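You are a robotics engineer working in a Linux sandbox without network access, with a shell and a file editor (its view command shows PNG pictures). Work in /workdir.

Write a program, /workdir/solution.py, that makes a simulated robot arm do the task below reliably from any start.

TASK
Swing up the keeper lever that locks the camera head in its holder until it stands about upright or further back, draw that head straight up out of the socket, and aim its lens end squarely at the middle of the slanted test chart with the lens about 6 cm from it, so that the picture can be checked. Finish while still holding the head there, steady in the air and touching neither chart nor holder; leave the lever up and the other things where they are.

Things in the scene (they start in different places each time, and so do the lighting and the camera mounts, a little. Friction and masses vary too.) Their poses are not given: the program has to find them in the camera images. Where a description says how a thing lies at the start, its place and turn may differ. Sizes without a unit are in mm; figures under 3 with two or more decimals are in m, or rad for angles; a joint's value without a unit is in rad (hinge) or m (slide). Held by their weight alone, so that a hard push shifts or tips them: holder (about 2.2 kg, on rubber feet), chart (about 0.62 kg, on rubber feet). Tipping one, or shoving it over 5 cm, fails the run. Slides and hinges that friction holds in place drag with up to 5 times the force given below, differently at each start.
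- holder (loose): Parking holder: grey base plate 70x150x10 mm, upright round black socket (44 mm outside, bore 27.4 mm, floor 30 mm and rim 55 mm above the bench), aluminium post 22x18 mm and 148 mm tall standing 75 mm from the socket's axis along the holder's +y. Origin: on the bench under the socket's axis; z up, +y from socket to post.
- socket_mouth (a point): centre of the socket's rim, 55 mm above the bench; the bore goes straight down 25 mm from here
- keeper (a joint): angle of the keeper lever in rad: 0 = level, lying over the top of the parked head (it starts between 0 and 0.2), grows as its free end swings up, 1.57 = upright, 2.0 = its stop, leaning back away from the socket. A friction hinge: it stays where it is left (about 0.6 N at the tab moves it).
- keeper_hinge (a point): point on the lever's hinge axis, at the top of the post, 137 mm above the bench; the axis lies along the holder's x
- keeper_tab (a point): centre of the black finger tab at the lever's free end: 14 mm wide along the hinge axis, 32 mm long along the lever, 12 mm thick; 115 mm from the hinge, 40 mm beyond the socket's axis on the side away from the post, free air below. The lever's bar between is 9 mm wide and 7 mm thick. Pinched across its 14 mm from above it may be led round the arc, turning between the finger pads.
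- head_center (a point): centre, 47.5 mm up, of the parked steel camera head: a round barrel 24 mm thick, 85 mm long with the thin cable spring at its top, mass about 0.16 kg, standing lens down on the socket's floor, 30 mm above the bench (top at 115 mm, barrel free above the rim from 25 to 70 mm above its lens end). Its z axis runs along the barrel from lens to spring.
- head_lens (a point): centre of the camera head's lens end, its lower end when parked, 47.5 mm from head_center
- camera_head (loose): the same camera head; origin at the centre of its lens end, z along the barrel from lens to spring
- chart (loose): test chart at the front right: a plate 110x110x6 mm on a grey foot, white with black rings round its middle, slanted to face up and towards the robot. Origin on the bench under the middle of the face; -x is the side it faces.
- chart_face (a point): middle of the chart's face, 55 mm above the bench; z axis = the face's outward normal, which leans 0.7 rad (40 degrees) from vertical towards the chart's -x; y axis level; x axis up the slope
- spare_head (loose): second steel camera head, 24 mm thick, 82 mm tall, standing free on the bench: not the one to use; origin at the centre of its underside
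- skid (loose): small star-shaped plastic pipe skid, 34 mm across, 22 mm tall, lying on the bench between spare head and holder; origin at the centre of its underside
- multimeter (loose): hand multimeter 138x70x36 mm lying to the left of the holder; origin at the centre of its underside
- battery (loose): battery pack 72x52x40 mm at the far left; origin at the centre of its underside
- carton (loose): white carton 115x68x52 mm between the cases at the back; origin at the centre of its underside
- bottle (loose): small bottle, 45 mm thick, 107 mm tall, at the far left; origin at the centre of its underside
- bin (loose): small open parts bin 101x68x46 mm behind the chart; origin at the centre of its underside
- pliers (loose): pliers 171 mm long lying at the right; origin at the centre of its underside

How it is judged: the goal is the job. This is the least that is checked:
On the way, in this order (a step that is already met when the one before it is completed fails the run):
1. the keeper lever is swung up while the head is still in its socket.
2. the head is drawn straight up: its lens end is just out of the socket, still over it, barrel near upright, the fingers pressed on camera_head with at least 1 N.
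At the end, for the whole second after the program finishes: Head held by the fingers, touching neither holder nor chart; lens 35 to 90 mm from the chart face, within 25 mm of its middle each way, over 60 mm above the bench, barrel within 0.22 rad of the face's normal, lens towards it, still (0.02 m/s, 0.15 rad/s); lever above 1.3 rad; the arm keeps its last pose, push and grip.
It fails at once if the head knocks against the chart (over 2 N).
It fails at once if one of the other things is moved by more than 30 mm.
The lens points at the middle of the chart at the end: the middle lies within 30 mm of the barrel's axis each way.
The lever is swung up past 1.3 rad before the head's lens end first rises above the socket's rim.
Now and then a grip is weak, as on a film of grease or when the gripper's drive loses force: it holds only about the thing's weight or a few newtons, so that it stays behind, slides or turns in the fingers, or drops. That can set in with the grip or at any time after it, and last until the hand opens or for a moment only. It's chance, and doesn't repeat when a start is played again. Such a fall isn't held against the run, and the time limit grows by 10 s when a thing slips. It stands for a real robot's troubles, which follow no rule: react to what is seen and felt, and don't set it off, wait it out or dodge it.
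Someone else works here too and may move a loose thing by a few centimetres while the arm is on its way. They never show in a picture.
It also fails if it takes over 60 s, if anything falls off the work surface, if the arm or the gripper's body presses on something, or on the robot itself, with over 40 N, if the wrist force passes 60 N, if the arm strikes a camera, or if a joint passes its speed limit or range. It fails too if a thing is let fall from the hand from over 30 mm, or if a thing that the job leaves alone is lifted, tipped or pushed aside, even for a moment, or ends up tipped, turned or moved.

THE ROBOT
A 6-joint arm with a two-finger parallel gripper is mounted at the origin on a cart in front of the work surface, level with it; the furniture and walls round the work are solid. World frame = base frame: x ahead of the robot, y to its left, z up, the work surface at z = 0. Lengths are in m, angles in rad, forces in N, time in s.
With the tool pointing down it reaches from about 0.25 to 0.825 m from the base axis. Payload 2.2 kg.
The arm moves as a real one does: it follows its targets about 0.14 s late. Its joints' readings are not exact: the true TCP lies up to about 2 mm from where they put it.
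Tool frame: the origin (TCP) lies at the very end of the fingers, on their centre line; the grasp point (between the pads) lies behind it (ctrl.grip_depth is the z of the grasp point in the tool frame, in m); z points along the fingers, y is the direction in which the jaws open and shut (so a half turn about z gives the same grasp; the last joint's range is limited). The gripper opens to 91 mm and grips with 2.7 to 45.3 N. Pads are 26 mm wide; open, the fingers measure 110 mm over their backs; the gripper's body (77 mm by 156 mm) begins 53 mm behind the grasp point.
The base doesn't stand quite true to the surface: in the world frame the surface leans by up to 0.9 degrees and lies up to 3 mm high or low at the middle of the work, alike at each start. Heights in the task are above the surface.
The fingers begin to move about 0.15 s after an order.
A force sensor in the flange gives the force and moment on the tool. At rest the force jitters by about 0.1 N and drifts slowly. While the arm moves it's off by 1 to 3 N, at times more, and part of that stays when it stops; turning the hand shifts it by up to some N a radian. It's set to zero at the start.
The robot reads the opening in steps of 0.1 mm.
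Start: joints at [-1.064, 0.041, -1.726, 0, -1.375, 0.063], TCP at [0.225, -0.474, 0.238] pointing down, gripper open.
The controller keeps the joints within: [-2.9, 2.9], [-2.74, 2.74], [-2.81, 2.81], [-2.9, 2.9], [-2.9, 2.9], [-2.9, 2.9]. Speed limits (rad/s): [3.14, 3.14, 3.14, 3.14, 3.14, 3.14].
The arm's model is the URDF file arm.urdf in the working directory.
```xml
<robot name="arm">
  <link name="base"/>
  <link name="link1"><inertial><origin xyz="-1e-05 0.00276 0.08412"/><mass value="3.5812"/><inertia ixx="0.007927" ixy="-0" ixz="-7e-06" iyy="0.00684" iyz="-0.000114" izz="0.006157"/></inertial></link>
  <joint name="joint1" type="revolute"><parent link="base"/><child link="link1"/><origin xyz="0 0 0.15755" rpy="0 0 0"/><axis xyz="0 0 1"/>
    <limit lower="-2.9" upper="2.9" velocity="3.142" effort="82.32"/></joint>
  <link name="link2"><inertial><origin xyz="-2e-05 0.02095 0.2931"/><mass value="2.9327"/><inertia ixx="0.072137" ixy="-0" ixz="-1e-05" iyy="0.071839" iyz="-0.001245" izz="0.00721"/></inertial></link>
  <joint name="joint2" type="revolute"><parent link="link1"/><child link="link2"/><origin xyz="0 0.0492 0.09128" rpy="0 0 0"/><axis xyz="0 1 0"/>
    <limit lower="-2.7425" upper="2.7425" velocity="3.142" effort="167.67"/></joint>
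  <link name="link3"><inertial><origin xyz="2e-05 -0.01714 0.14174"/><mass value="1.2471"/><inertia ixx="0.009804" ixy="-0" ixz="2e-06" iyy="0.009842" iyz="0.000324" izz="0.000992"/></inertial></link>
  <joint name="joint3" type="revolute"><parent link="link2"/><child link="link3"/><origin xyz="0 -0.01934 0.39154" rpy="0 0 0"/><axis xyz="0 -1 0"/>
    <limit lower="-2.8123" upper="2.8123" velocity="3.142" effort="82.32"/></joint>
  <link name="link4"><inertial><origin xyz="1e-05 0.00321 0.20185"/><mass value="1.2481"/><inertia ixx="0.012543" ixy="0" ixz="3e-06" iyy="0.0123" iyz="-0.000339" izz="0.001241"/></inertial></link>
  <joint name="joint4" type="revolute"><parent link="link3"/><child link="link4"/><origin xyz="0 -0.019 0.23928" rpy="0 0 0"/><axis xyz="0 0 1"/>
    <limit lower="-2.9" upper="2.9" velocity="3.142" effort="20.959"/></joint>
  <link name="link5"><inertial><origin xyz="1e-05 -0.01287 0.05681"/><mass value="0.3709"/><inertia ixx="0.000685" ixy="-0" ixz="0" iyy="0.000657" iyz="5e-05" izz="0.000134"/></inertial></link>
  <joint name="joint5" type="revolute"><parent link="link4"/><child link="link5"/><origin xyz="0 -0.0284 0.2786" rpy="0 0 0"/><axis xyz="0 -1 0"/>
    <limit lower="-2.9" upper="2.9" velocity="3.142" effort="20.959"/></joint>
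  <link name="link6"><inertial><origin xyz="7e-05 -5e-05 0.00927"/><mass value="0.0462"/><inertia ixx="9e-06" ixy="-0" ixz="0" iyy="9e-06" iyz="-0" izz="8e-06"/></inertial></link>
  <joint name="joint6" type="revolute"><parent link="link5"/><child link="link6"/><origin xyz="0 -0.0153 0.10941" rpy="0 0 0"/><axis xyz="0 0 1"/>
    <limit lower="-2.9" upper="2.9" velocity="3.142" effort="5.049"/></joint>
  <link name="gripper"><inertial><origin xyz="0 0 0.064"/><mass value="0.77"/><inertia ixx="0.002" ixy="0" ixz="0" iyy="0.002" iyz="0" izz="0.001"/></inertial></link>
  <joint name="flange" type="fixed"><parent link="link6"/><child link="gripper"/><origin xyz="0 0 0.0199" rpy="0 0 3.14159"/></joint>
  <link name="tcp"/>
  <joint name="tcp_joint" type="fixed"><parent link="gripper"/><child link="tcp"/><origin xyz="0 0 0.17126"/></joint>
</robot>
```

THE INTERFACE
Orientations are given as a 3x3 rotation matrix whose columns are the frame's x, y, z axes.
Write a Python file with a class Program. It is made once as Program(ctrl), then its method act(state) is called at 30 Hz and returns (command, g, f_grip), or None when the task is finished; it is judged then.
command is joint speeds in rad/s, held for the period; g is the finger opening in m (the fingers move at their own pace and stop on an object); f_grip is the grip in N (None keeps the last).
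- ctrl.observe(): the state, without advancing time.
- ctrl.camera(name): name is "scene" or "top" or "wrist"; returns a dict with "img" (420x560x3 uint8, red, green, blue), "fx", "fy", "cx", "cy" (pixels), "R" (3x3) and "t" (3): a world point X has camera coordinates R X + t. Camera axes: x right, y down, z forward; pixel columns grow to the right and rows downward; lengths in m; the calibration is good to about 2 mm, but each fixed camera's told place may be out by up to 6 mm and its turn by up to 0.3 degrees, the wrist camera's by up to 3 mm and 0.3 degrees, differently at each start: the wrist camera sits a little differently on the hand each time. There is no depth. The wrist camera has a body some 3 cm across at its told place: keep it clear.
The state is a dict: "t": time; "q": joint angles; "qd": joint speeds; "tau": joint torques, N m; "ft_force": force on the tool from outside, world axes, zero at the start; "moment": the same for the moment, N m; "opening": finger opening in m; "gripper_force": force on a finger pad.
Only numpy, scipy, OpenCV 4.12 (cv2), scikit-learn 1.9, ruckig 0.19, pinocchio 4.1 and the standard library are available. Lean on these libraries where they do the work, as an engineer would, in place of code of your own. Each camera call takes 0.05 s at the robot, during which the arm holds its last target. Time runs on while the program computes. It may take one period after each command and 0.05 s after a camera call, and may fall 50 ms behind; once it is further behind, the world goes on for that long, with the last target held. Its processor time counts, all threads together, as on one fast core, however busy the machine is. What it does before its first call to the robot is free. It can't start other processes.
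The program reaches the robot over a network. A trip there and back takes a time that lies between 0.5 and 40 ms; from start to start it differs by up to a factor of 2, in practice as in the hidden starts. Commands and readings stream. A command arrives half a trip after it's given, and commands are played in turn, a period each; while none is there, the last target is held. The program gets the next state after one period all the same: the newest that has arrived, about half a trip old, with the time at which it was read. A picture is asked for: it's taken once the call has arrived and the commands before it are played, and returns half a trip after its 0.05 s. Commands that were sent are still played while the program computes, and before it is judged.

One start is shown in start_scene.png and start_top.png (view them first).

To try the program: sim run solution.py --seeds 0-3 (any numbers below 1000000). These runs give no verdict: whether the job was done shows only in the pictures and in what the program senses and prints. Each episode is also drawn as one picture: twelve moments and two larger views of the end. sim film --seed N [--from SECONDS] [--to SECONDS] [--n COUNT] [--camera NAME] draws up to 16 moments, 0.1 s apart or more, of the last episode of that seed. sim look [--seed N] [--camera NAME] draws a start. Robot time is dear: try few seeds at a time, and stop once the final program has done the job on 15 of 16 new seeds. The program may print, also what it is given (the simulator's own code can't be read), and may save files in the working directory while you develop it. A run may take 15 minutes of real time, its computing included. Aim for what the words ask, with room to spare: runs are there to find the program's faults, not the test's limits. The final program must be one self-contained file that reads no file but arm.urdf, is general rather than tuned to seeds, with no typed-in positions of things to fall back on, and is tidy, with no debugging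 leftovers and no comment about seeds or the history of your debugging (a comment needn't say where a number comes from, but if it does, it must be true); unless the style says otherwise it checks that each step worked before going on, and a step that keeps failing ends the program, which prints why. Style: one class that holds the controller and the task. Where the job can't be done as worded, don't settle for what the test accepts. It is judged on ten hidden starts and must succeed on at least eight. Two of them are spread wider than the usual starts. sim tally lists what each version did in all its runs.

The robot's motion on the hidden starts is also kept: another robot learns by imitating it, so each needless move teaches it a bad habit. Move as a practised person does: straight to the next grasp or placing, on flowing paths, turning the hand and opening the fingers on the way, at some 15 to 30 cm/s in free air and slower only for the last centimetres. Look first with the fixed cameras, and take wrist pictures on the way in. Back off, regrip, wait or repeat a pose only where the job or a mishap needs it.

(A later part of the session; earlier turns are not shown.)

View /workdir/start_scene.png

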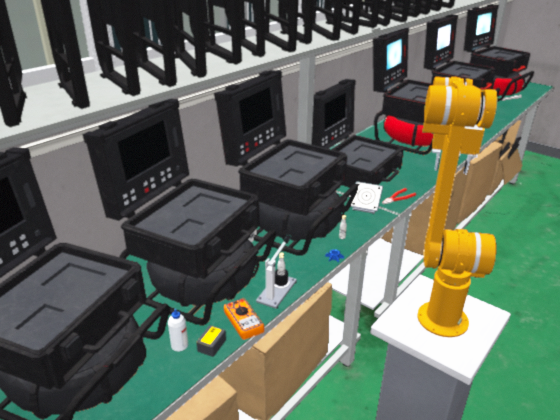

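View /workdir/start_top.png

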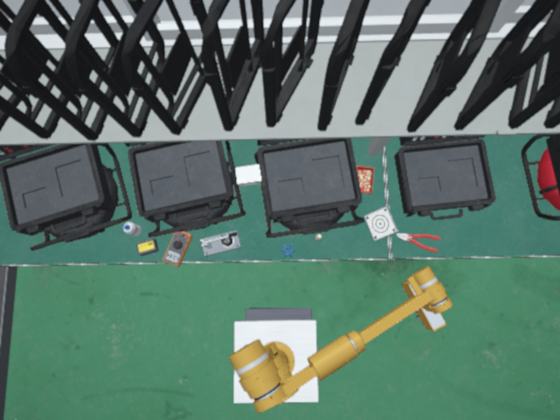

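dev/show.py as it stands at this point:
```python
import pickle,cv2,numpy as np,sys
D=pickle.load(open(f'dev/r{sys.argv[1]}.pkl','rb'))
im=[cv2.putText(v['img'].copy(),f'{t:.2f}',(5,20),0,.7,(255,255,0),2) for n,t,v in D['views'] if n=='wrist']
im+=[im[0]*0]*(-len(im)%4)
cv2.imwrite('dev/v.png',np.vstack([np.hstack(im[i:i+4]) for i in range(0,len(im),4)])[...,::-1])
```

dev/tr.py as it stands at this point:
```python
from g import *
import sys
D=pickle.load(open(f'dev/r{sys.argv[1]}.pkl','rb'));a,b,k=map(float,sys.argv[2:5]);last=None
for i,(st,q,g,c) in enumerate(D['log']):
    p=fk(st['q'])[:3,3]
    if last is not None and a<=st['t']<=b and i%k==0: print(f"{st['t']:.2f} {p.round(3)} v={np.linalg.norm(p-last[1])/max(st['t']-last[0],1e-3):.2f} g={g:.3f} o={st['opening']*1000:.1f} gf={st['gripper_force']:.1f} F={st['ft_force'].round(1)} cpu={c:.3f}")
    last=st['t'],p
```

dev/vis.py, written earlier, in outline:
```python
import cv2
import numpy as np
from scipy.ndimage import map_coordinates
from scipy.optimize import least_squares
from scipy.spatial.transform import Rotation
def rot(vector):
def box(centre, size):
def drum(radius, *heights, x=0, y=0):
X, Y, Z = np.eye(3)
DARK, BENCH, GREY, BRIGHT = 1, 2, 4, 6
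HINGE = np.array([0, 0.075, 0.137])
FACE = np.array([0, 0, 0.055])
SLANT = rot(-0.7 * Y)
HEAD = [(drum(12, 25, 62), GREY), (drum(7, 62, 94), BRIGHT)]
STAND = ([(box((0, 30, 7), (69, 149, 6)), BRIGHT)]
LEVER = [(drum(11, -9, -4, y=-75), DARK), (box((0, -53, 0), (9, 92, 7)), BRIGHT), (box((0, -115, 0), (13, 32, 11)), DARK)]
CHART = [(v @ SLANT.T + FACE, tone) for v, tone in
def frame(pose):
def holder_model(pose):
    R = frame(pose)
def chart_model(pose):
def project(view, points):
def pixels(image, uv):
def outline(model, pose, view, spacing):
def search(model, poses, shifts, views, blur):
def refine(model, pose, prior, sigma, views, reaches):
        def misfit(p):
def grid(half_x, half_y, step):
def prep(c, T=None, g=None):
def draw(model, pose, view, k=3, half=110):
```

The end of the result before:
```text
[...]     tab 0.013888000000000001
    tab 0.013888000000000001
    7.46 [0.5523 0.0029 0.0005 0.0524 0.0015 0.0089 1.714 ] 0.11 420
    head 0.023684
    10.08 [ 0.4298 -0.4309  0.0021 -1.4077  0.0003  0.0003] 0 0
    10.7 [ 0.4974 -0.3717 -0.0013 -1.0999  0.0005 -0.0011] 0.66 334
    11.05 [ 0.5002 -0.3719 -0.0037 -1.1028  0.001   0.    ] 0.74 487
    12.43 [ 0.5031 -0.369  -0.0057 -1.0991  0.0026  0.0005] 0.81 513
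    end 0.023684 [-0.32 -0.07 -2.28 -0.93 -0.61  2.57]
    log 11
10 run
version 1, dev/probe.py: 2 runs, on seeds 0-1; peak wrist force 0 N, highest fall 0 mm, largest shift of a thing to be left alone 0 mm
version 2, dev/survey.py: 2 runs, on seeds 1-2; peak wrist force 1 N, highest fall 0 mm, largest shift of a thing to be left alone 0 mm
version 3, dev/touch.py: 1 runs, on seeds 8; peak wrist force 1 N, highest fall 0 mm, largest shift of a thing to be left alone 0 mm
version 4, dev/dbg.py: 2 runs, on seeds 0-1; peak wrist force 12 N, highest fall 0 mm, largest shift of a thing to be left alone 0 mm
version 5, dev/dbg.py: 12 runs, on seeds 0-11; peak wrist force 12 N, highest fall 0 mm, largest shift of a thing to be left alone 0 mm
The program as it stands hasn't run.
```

```bash
cd /workdir; python3 dev/show.py 5; python3 dev/tr.py 5 8.3 13 2;  python3 - <<'E'
import pickle,cv2,numpy as np
rows=[]
for r in (2,8,10,11):
    D=pickle.load(open(f'dev/r{r}.pkl','rb'));w=[v['img'] for n,t,v in D['views'] if n=='wrist']
    top=[v['img'] for n,t,v in D['views'] if n=='top'][0]
    rows.append(np.hstack([w[1],w[2],w[8],w[9]]))
cv2.imwrite('dev/v1.png',np.vstack(rows)[...,::-1])
E
```

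View /workdir/dev/v.png

View /workdir/dev/v1.png

```text
8.31 [0.457 0.07  0.071] v=0.02 g=0.000 o=49.6 gf=0.0 F=[-0.4  2.9  0.5] cpu=0.000
8.38 [0.457 0.07  0.071] v=0.01 g=0.000 o=44.8 gf=0.0 F=[-0.6  2.9  0.3] cpu=0.000
8.44 [0.457 0.07  0.071] v=0.00 g=0.000 o=37.9 gf=0.0 F=[-0.6  3.1  0.5] cpu=0.000
8.51 [0.457 0.07  0.07 ] v=0.00 g=0.000 o=30.8 gf=0.0 F=[-0.6  3.   0.3] cpu=0.000
8.57 [0.457 0.07  0.07 ] v=0.00 g=0.000 o=23.8 gf=35.4 F=[ 0.1  3.1 -0.3] cpu=0.000
8.69 [0.457 0.07  0.07 ] v=0.00 g=0.000 o=23.7 gf=35.0 F=[-0.6  2.7  2. ] cpu=0.000
8.76 [0.457 0.07  0.07 ] v=0.00 g=0.000 o=23.7 gf=35.0 F=[-1.7  3.4  2. ] cpu=0.000
8.82 [0.457 0.07  0.07 ] v=0.00 g=0.000 o=24.1 gf=12.1 F=[-1.1  2.8  0.1] cpu=0.000
8.89 [0.457 0.07  0.07 ] v=0.00 g=0.000 o=24.1 gf=11.3 F=[-1.4  2.8  0.1] cpu=0.000
8.96 [0.456 0.07  0.07 ] v=0.01 g=0.000 o=24.1 gf=11.3 F=[ 0.9  2.9 -1. ] cpu=0.000
9.03 [0.454 0.07  0.072] v=0.05 g=0.000 o=24.1 gf=11.3 F=[ 2.7  2.6 -1.8] cpu=0.000
9.09 [0.454 0.069 0.078] v=0.10 g=0.000 o=24.2 gf=11.3 F=[ 5.1  1.5 -1.2] cpu=0.000
9.16 [0.454 0.069 0.087] v=0.14 g=0.000 o=24.2 gf=11.3 F=[ 2.6  2.1 -1.1] cpu=0.000
9.28 [0.455 0.07  0.106] v=0.15 g=0.000 o=23.9 gf=11.3 F=[ 0.4  2.4 -1.2] cpu=0.000
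9.35 [0.455 0.07  0.113] v=0.10 g=0.000 o=23.7 gf=11.3 F=[-0.6  3.  -0.9] cpu=0.000
9.42 [0.455 0.07  0.12 ] v=0.12 g=0.000 o=17.4 gf=0.0 F=[-1.   3.3 -0.7] cpu=0.000
9.48 [0.455 0.07  0.13 ] v=0.15 g=0.000 o=5.0 gf=0.0 F=[-0.2  3.1 -0.2] cpu=0.000
9.55 [0.456 0.07  0.14 ] v=0.15 g=0.000 o=1.2 gf=0.0 F=[0.2 3.1 0.6] cpu=0.000
9.62 [0.456 0.07  0.15 ] v=0.14 g=0.000 o=0.5 gf=0.0 F=[-0.3  2.5 -0. ] cpu=0.000
9.68 [0.457 0.068 0.158] v=0.13 g=0.000 o=0.5 gf=0.0 F=[-0.8  3.1  0.5] cpu=0.000
9.75 [0.457 0.064 0.165] v=0.13 g=0.000 o=0.5 gf=0.0 F=[-0.4  3.5  0.9] cpu=0.000
9.82 [0.458 0.057 0.17 ] v=0.13 g=0.000 o=0.5 gf=0.0 F=[-0.8  2.9 -0.6] cpu=0.000
9.88 [0.46  0.049 0.175] v=0.15 g=0.000 o=0.5 gf=0.0 F=[-2.   3.1  0.4] cpu=0.000
9.95 [0.462 0.038 0.178] v=0.18 g=0.000 o=0.5 gf=0.0 F=[-1.2  2.5  0.4] cpu=0.000
10.02 [0.463 0.025 0.179] v=0.20 g=0.000 o=0.5 gf=0.0 F=[-0.9  3.  -0. ] cpu=0.000
10.08 [0.464 0.01  0.179] v=0.23 g=0.000 o=0.5 gf=0.0 F=[-2.   4.  -0.7] cpu=0.000
10.15 [ 0.466 -0.007  0.178] v=0.25 g=0.000 o=0.5 gf=0.0 F=[-1.5  4.  -0.5] cpu=0.000
10.22 [ 0.467 -0.024  0.178] v=0.26 g=0.000 o=0.5 gf=0.0 F=[-0.4  5.4  0.3] cpu=0.000
10.28 [ 0.469 -0.042  0.178] v=0.27 g=0.000 o=0.5 gf=0.0 F=[-0.6  3.9 -1. ] cpu=0.000
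10.40 [ 0.471 -0.072  0.178] v=0.25 g=0.000 o=0.5 gf=0.0 F=[-1.3  4.5 -1.1] cpu=0.000
10.47 [ 0.472 -0.084  0.178] v=0.18 g=0.000 o=0.5 gf=0.0 F=[-0.8  4.4 -1.2] cpu=0.000
10.53 [ 0.473 -0.098  0.178] v=0.23 g=0.000 o=0.5 gf=0.0 F=[-1.1  4.4 -1.8] cpu=0.000
10.60 [ 0.475 -0.115  0.178] v=0.26 g=0.000 o=0.5 gf=0.0 F=[-0.9  4.1 -2.2] cpu=0.000
10.67 [ 0.476 -0.132  0.178] v=0.26 g=0.000 o=0.5 gf=0.0 F=[-1.3  4.3 -0.8] cpu=0.000
10.73 [ 0.478 -0.15   0.179] v=0.27 g=0.000 o=0.5 gf=0.0 F=[-0.9  3.3 -2. ] cpu=0.000
10.80 [ 0.479 -0.168  0.18 ] v=0.27 g=0.000 o=0.5 gf=0.0 F=[-0.2  4.1 -1.5] cpu=0.000
10.87 [ 0.481 -0.186  0.18 ] v=0.27 g=0.000 o=0.5 gf=0.0 F=[-1.3  5.2 -1.4] cpu=0.000
10.93 [ 0.482 -0.204  0.18 ] v=0.27 g=0.000 o=0.5 gf=0.0 F=[-0.1  5.8 -1.8] cpu=0.073
11.05 [ 0.484 -0.232  0.18 ] v=0.19 g=0.000 o=0.5 gf=0.0 F=[-1.3  6.6 -1.3] cpu=0.000
11.12 [ 0.485 -0.244  0.18 ] v=0.20 g=0.000 o=0.5 gf=0.0 F=[-1.4  5.9 -1.2] cpu=0.000
11.18 [ 0.487 -0.26   0.18 ] v=0.24 g=0.000 o=0.5 gf=0.0 F=[-0.8  4.4 -2.5] cpu=0.000
11.25 [ 0.488 -0.275  0.18 ] v=0.23 g=0.000 o=0.5 gf=0.0 F=[-0.6  5.7 -2.7] cpu=0.000
11.38 [ 0.489 -0.3    0.179] v=0.19 g=0.000 o=0.5 gf=0.0 F=[-1.7  5.6 -2.8] cpu=0.008
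11.44 [ 0.49  -0.307  0.179] v=0.11 g=0.000 o=0.5 gf=0.0 F=[-0.5  6.7 -2.5] cpu=0.000
11.51 [ 0.49  -0.315  0.178] v=0.12 g=0.000 o=0.5 gf=0.0 F=[ 0.5  6.6 -3.1] cpu=0.000
11.57 [ 0.491 -0.322  0.178] v=0.11 g=0.000 o=0.5 gf=0.0 F=[-0.4  5.8 -3.5] cpu=0.000
11.64 [ 0.492 -0.329  0.177] v=0.10 g=0.000 o=0.5 gf=0.0 F=[ 0.5  5.5 -3.1] cpu=0.000
11.71 [ 0.493 -0.334  0.175] v=0.09 g=0.000 o=0.5 gf=0.0 F=[ 0.3  6.5 -2.4] cpu=0.000
11.78 [ 0.494 -0.339  0.171] v=0.09 g=0.000 o=0.5 gf=0.0 F=[-0.1  5.9 -3. ] cpu=0.000
11.84 [ 0.494 -0.344  0.167] v=0.09 g=0.000 o=0.5 gf=0.0 F=[-0.7  5.2 -2.4] cpu=0.000
11.91 [ 0.495 -0.349  0.163] v=0.10 g=0.000 o=0.5 gf=0.0 F=[-1.3  5.1 -1.9] cpu=0.000
11.97 [ 0.496 -0.353  0.158] v=0.10 g=0.000 o=0.5 gf=0.0 F=[ 0.9  5.4 -2.2] cpu=0.000
12.04 [ 0.497 -0.358  0.154] v=0.10 g=0.000 o=0.5 gf=0.0 F=[-0.7  4.5 -2.6] cpu=0.000
12.11 [ 0.498 -0.363  0.149] v=0.10 g=0.000 o=0.5 gf=0.0 F=[-0.7  5.  -2.7] cpu=0.000
12.18 [ 0.499 -0.368  0.145] v=0.10 g=0.000 o=0.5 gf=0.0 F=[-1.2  5.4 -2.1] cpu=0.001
12.24 [ 0.499 -0.373  0.14 ] v=0.09 g=0.000 o=0.5 gf=0.0 F=[-0.5  5.7 -2.9] cpu=0.000
12.31 [ 0.5   -0.377  0.137] v=0.08 g=0.000 o=0.5 gf=0.0 F=[-1.6  4.4 -2.6] cpu=0.001
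12.38 [ 0.5   -0.38   0.134] v=0.06 g=0.000 o=0.5 gf=0.0 F=[-0.7  4.1 -1.8] cpu=0.000
12.44 [ 0.501 -0.381  0.132] v=0.04 g=0.000 o=0.5 gf=0.0 F=[-1.3  4.4 -2.7] cpu=0.000
12.51 [ 0.5   -0.381  0.13 ] v=0.03 g=0.000 o=0.5 gf=0.0 F=[-0.7  4.1 -2.3] cpu=0.000
12.57 [ 0.5   -0.381  0.128] v=0.02 g=0.000 o=0.5 gf=0.0 F=[-0.9  4.5 -2.4] cpu=0.000
12.64 [ 0.5   -0.381  0.127] v=0.01 g=0.000 o=0.5 gf=0.0 F=[-1.   4.5 -2.2] cpu=0.000
12.71 [ 0.5   -0.38   0.127] v=0.01 g=0.000 o=0.5 gf=0.0 F=[-1.   4.3 -2.3] cpu=0.000
12.82 [ 0.5   -0.38   0.126] v=0.01 g=0.000 o=0.5 gf=0.0 F=[-0.9  4.2 -2.3] cpu=0.008
```

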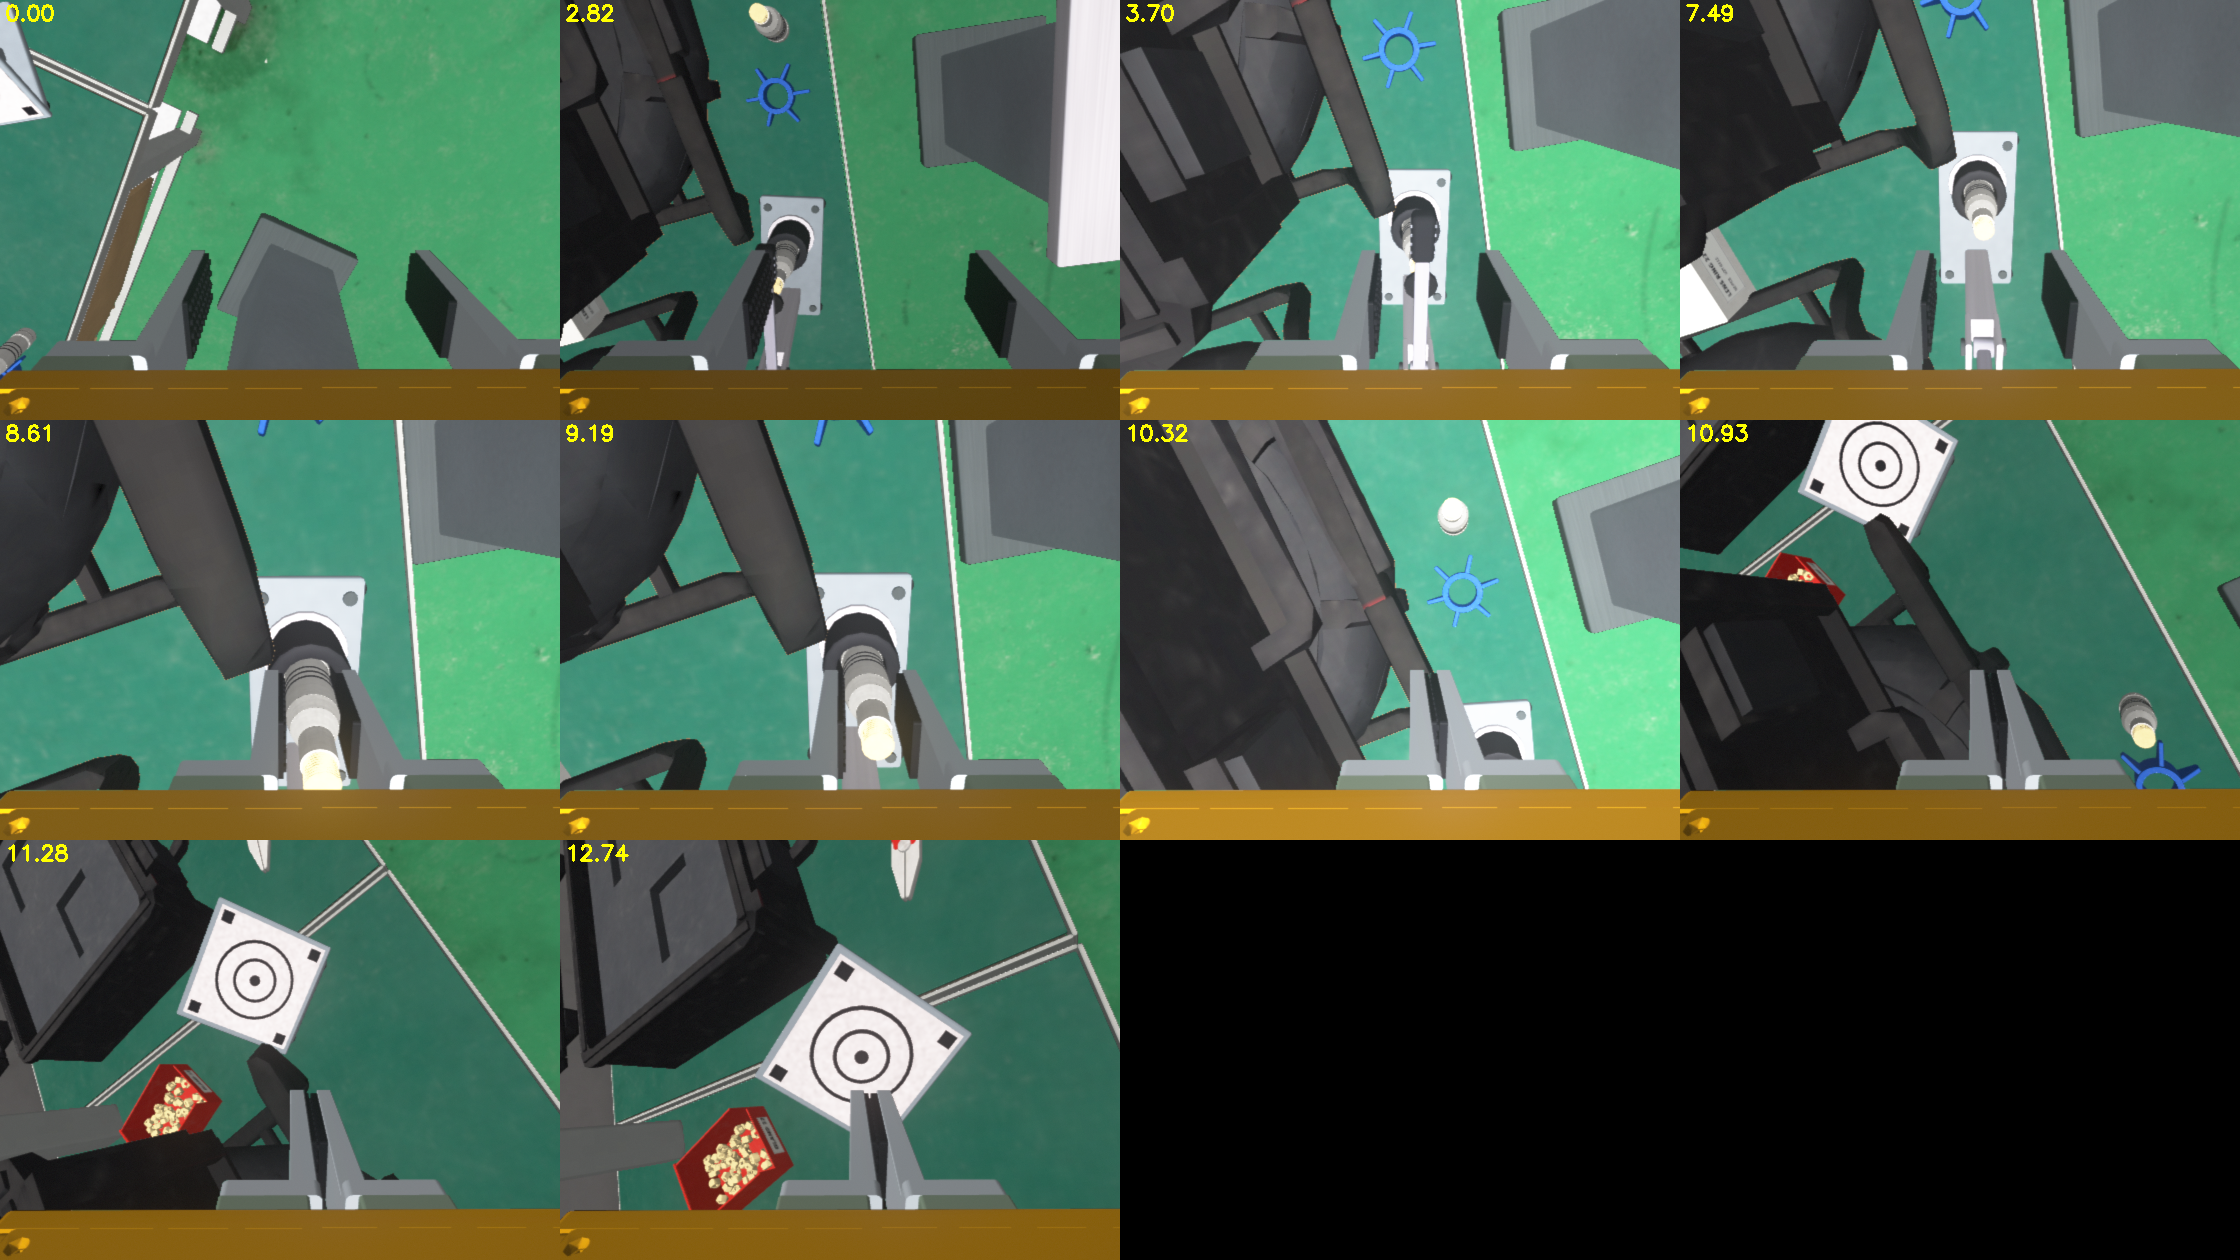

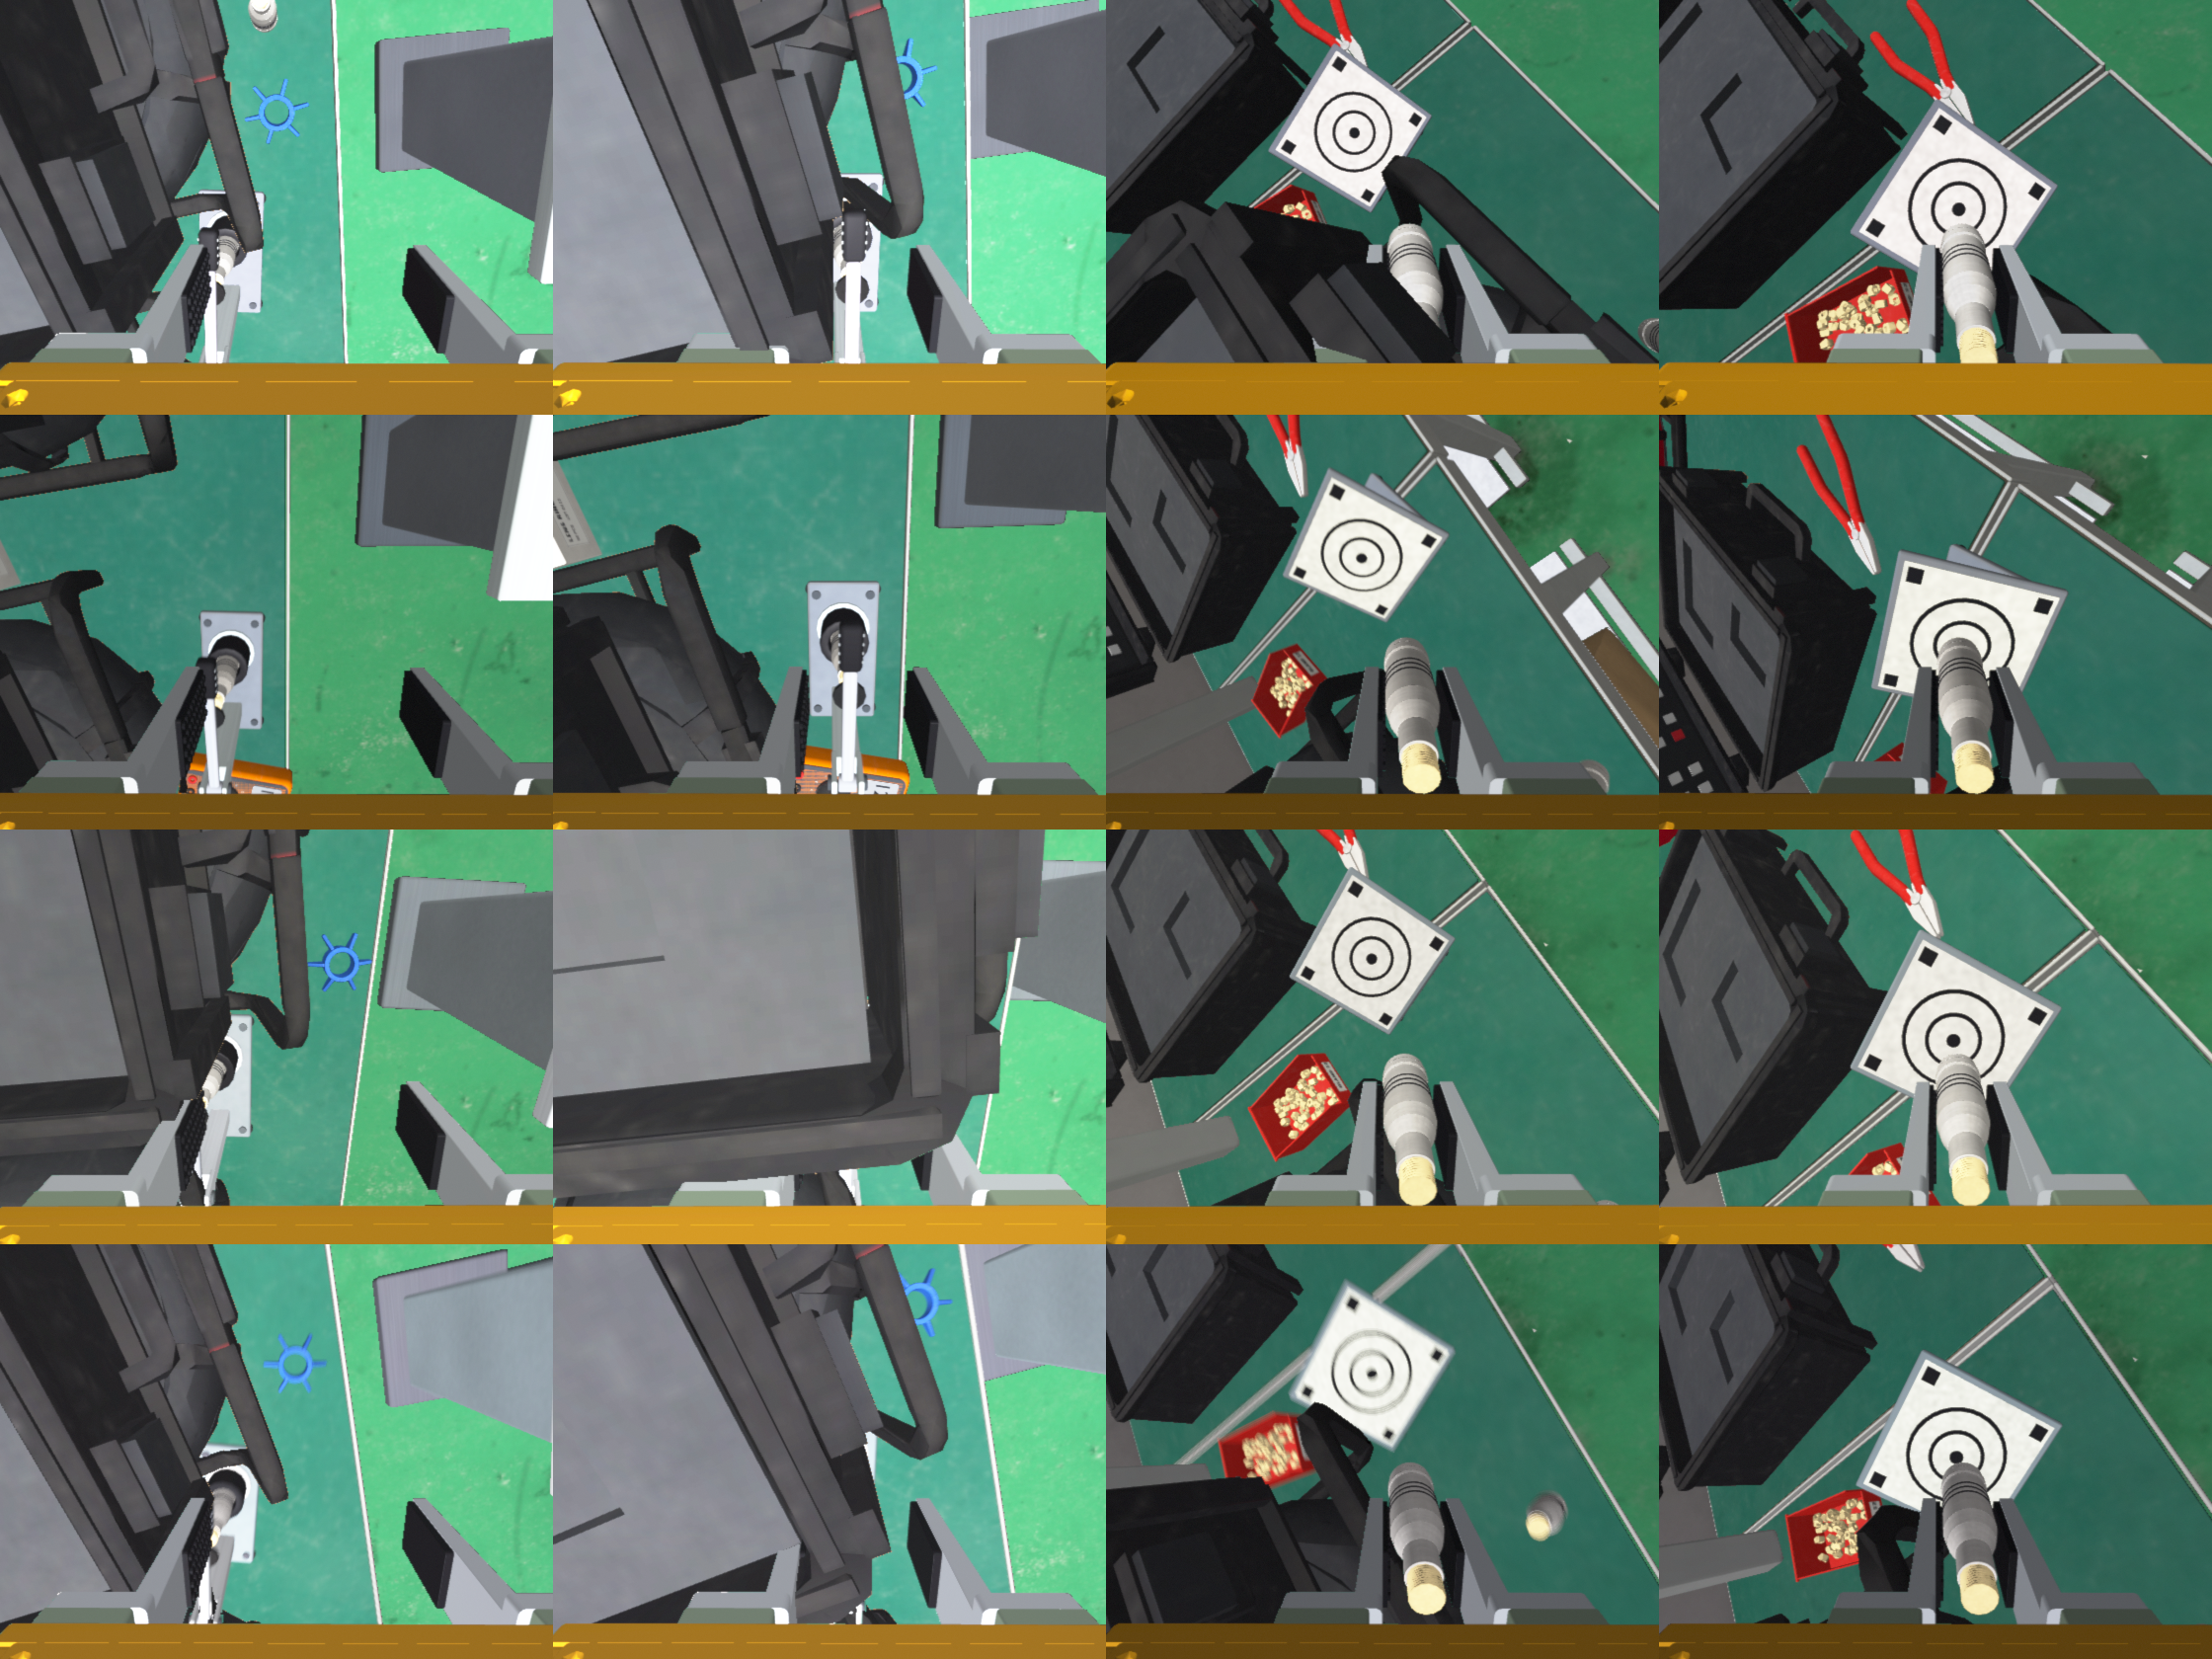

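```bash
cd /workdir; cat > dev/t4.py <<'E'
from vis import *
import pickle
np.set_printoptions(precision=2,suppress=True,linewidth=150)
out=[];ims=[]
for r in range(12):
    D=pickle.load(open(f'dev/r{r}.pkl','rb'));W=[v for n,t,v in D['views'] if n=='wrist']
    v=prep(W[0]);p,R=v['hand'];g=v['opening']
    y,z=np.meshgrid(np.arange(-.06,.06,.0002),np.arange(-.03,.015,.0002))
    im=pixels(v['white'],project(v,np.dstack([0*y+.013,y,z])@R.T+p));ys=y[0];zs=z[:,0]
    rise=np.gradient(im[:90].mean(0));o=[]
    for s in(-1,1):
        ye=ys[np.argmax(s*rise*(abs(s*ys-g/2-.002)<.006))]
        col=im[:,abs(ys-ye-s*.003)<.0015].mean(1)
        ze=zs[np.argmin(np.gradient(col))]
        o+=[ye-s*g/2,ze]
    out.append(o);print(r,np.array(o)*1000)
    ims.append(pixels(v['img'],project(v,np.dstack([0*y+.013,y,z])@R.T+p))[::-1])
print(np.mean(out,0)*1000,np.std(out,0)*1000)
A=np.vstack([np.hstack(ims[i:i+3]) for i in range(0,12,3)])
h=[]
for r in (0,1,8,10):
    D=pickle.load(open(f'dev/r{r}.pkl','rb'));W=[v for n,t,v in D['views'] if n=='wrist']
    h.append(cv2.resize(W[7]['img'][205:385,265:355],None,fx=5,fy=5,interpolation=cv2.INTER_CUBIC))
cv2.imwrite('dev/v.png',np.vstack([A,np.hstack(h)])[...,::-1])
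E
python3 dev/t4.py
```

View /workdir/dev/v.png

```text
0 [-3.37 -1.6   0.37 -1.8 ]
1 [-0.37 -3.6   2.77 -3.2 ]
2 [-2.17  6.6   5.57  6.2 ]
3 [-1.97  0.2   3.37 -0.2 ]
4 [-0.57 -2.8   1.57 -4.  ]
5 [-2.17  3.8   3.57  4.  ]
6 [-0.97 -1.6   3.97 -1.2 ]
7 [-2.77 -0.8   2.37 -0.2 ]
8 [-2.57 -0.6   1.37 -1.8 ]
9 [-0.77  0.2   4.37 -0.2 ]
10 [-2.97 -1.8  -0.23 -1.2 ]
11 [ 0.03 -3.    1.77 -4.  ]
[-1.72 -0.42  2.57 -0.63] [1.09 2.82 1.62 2.91]
```

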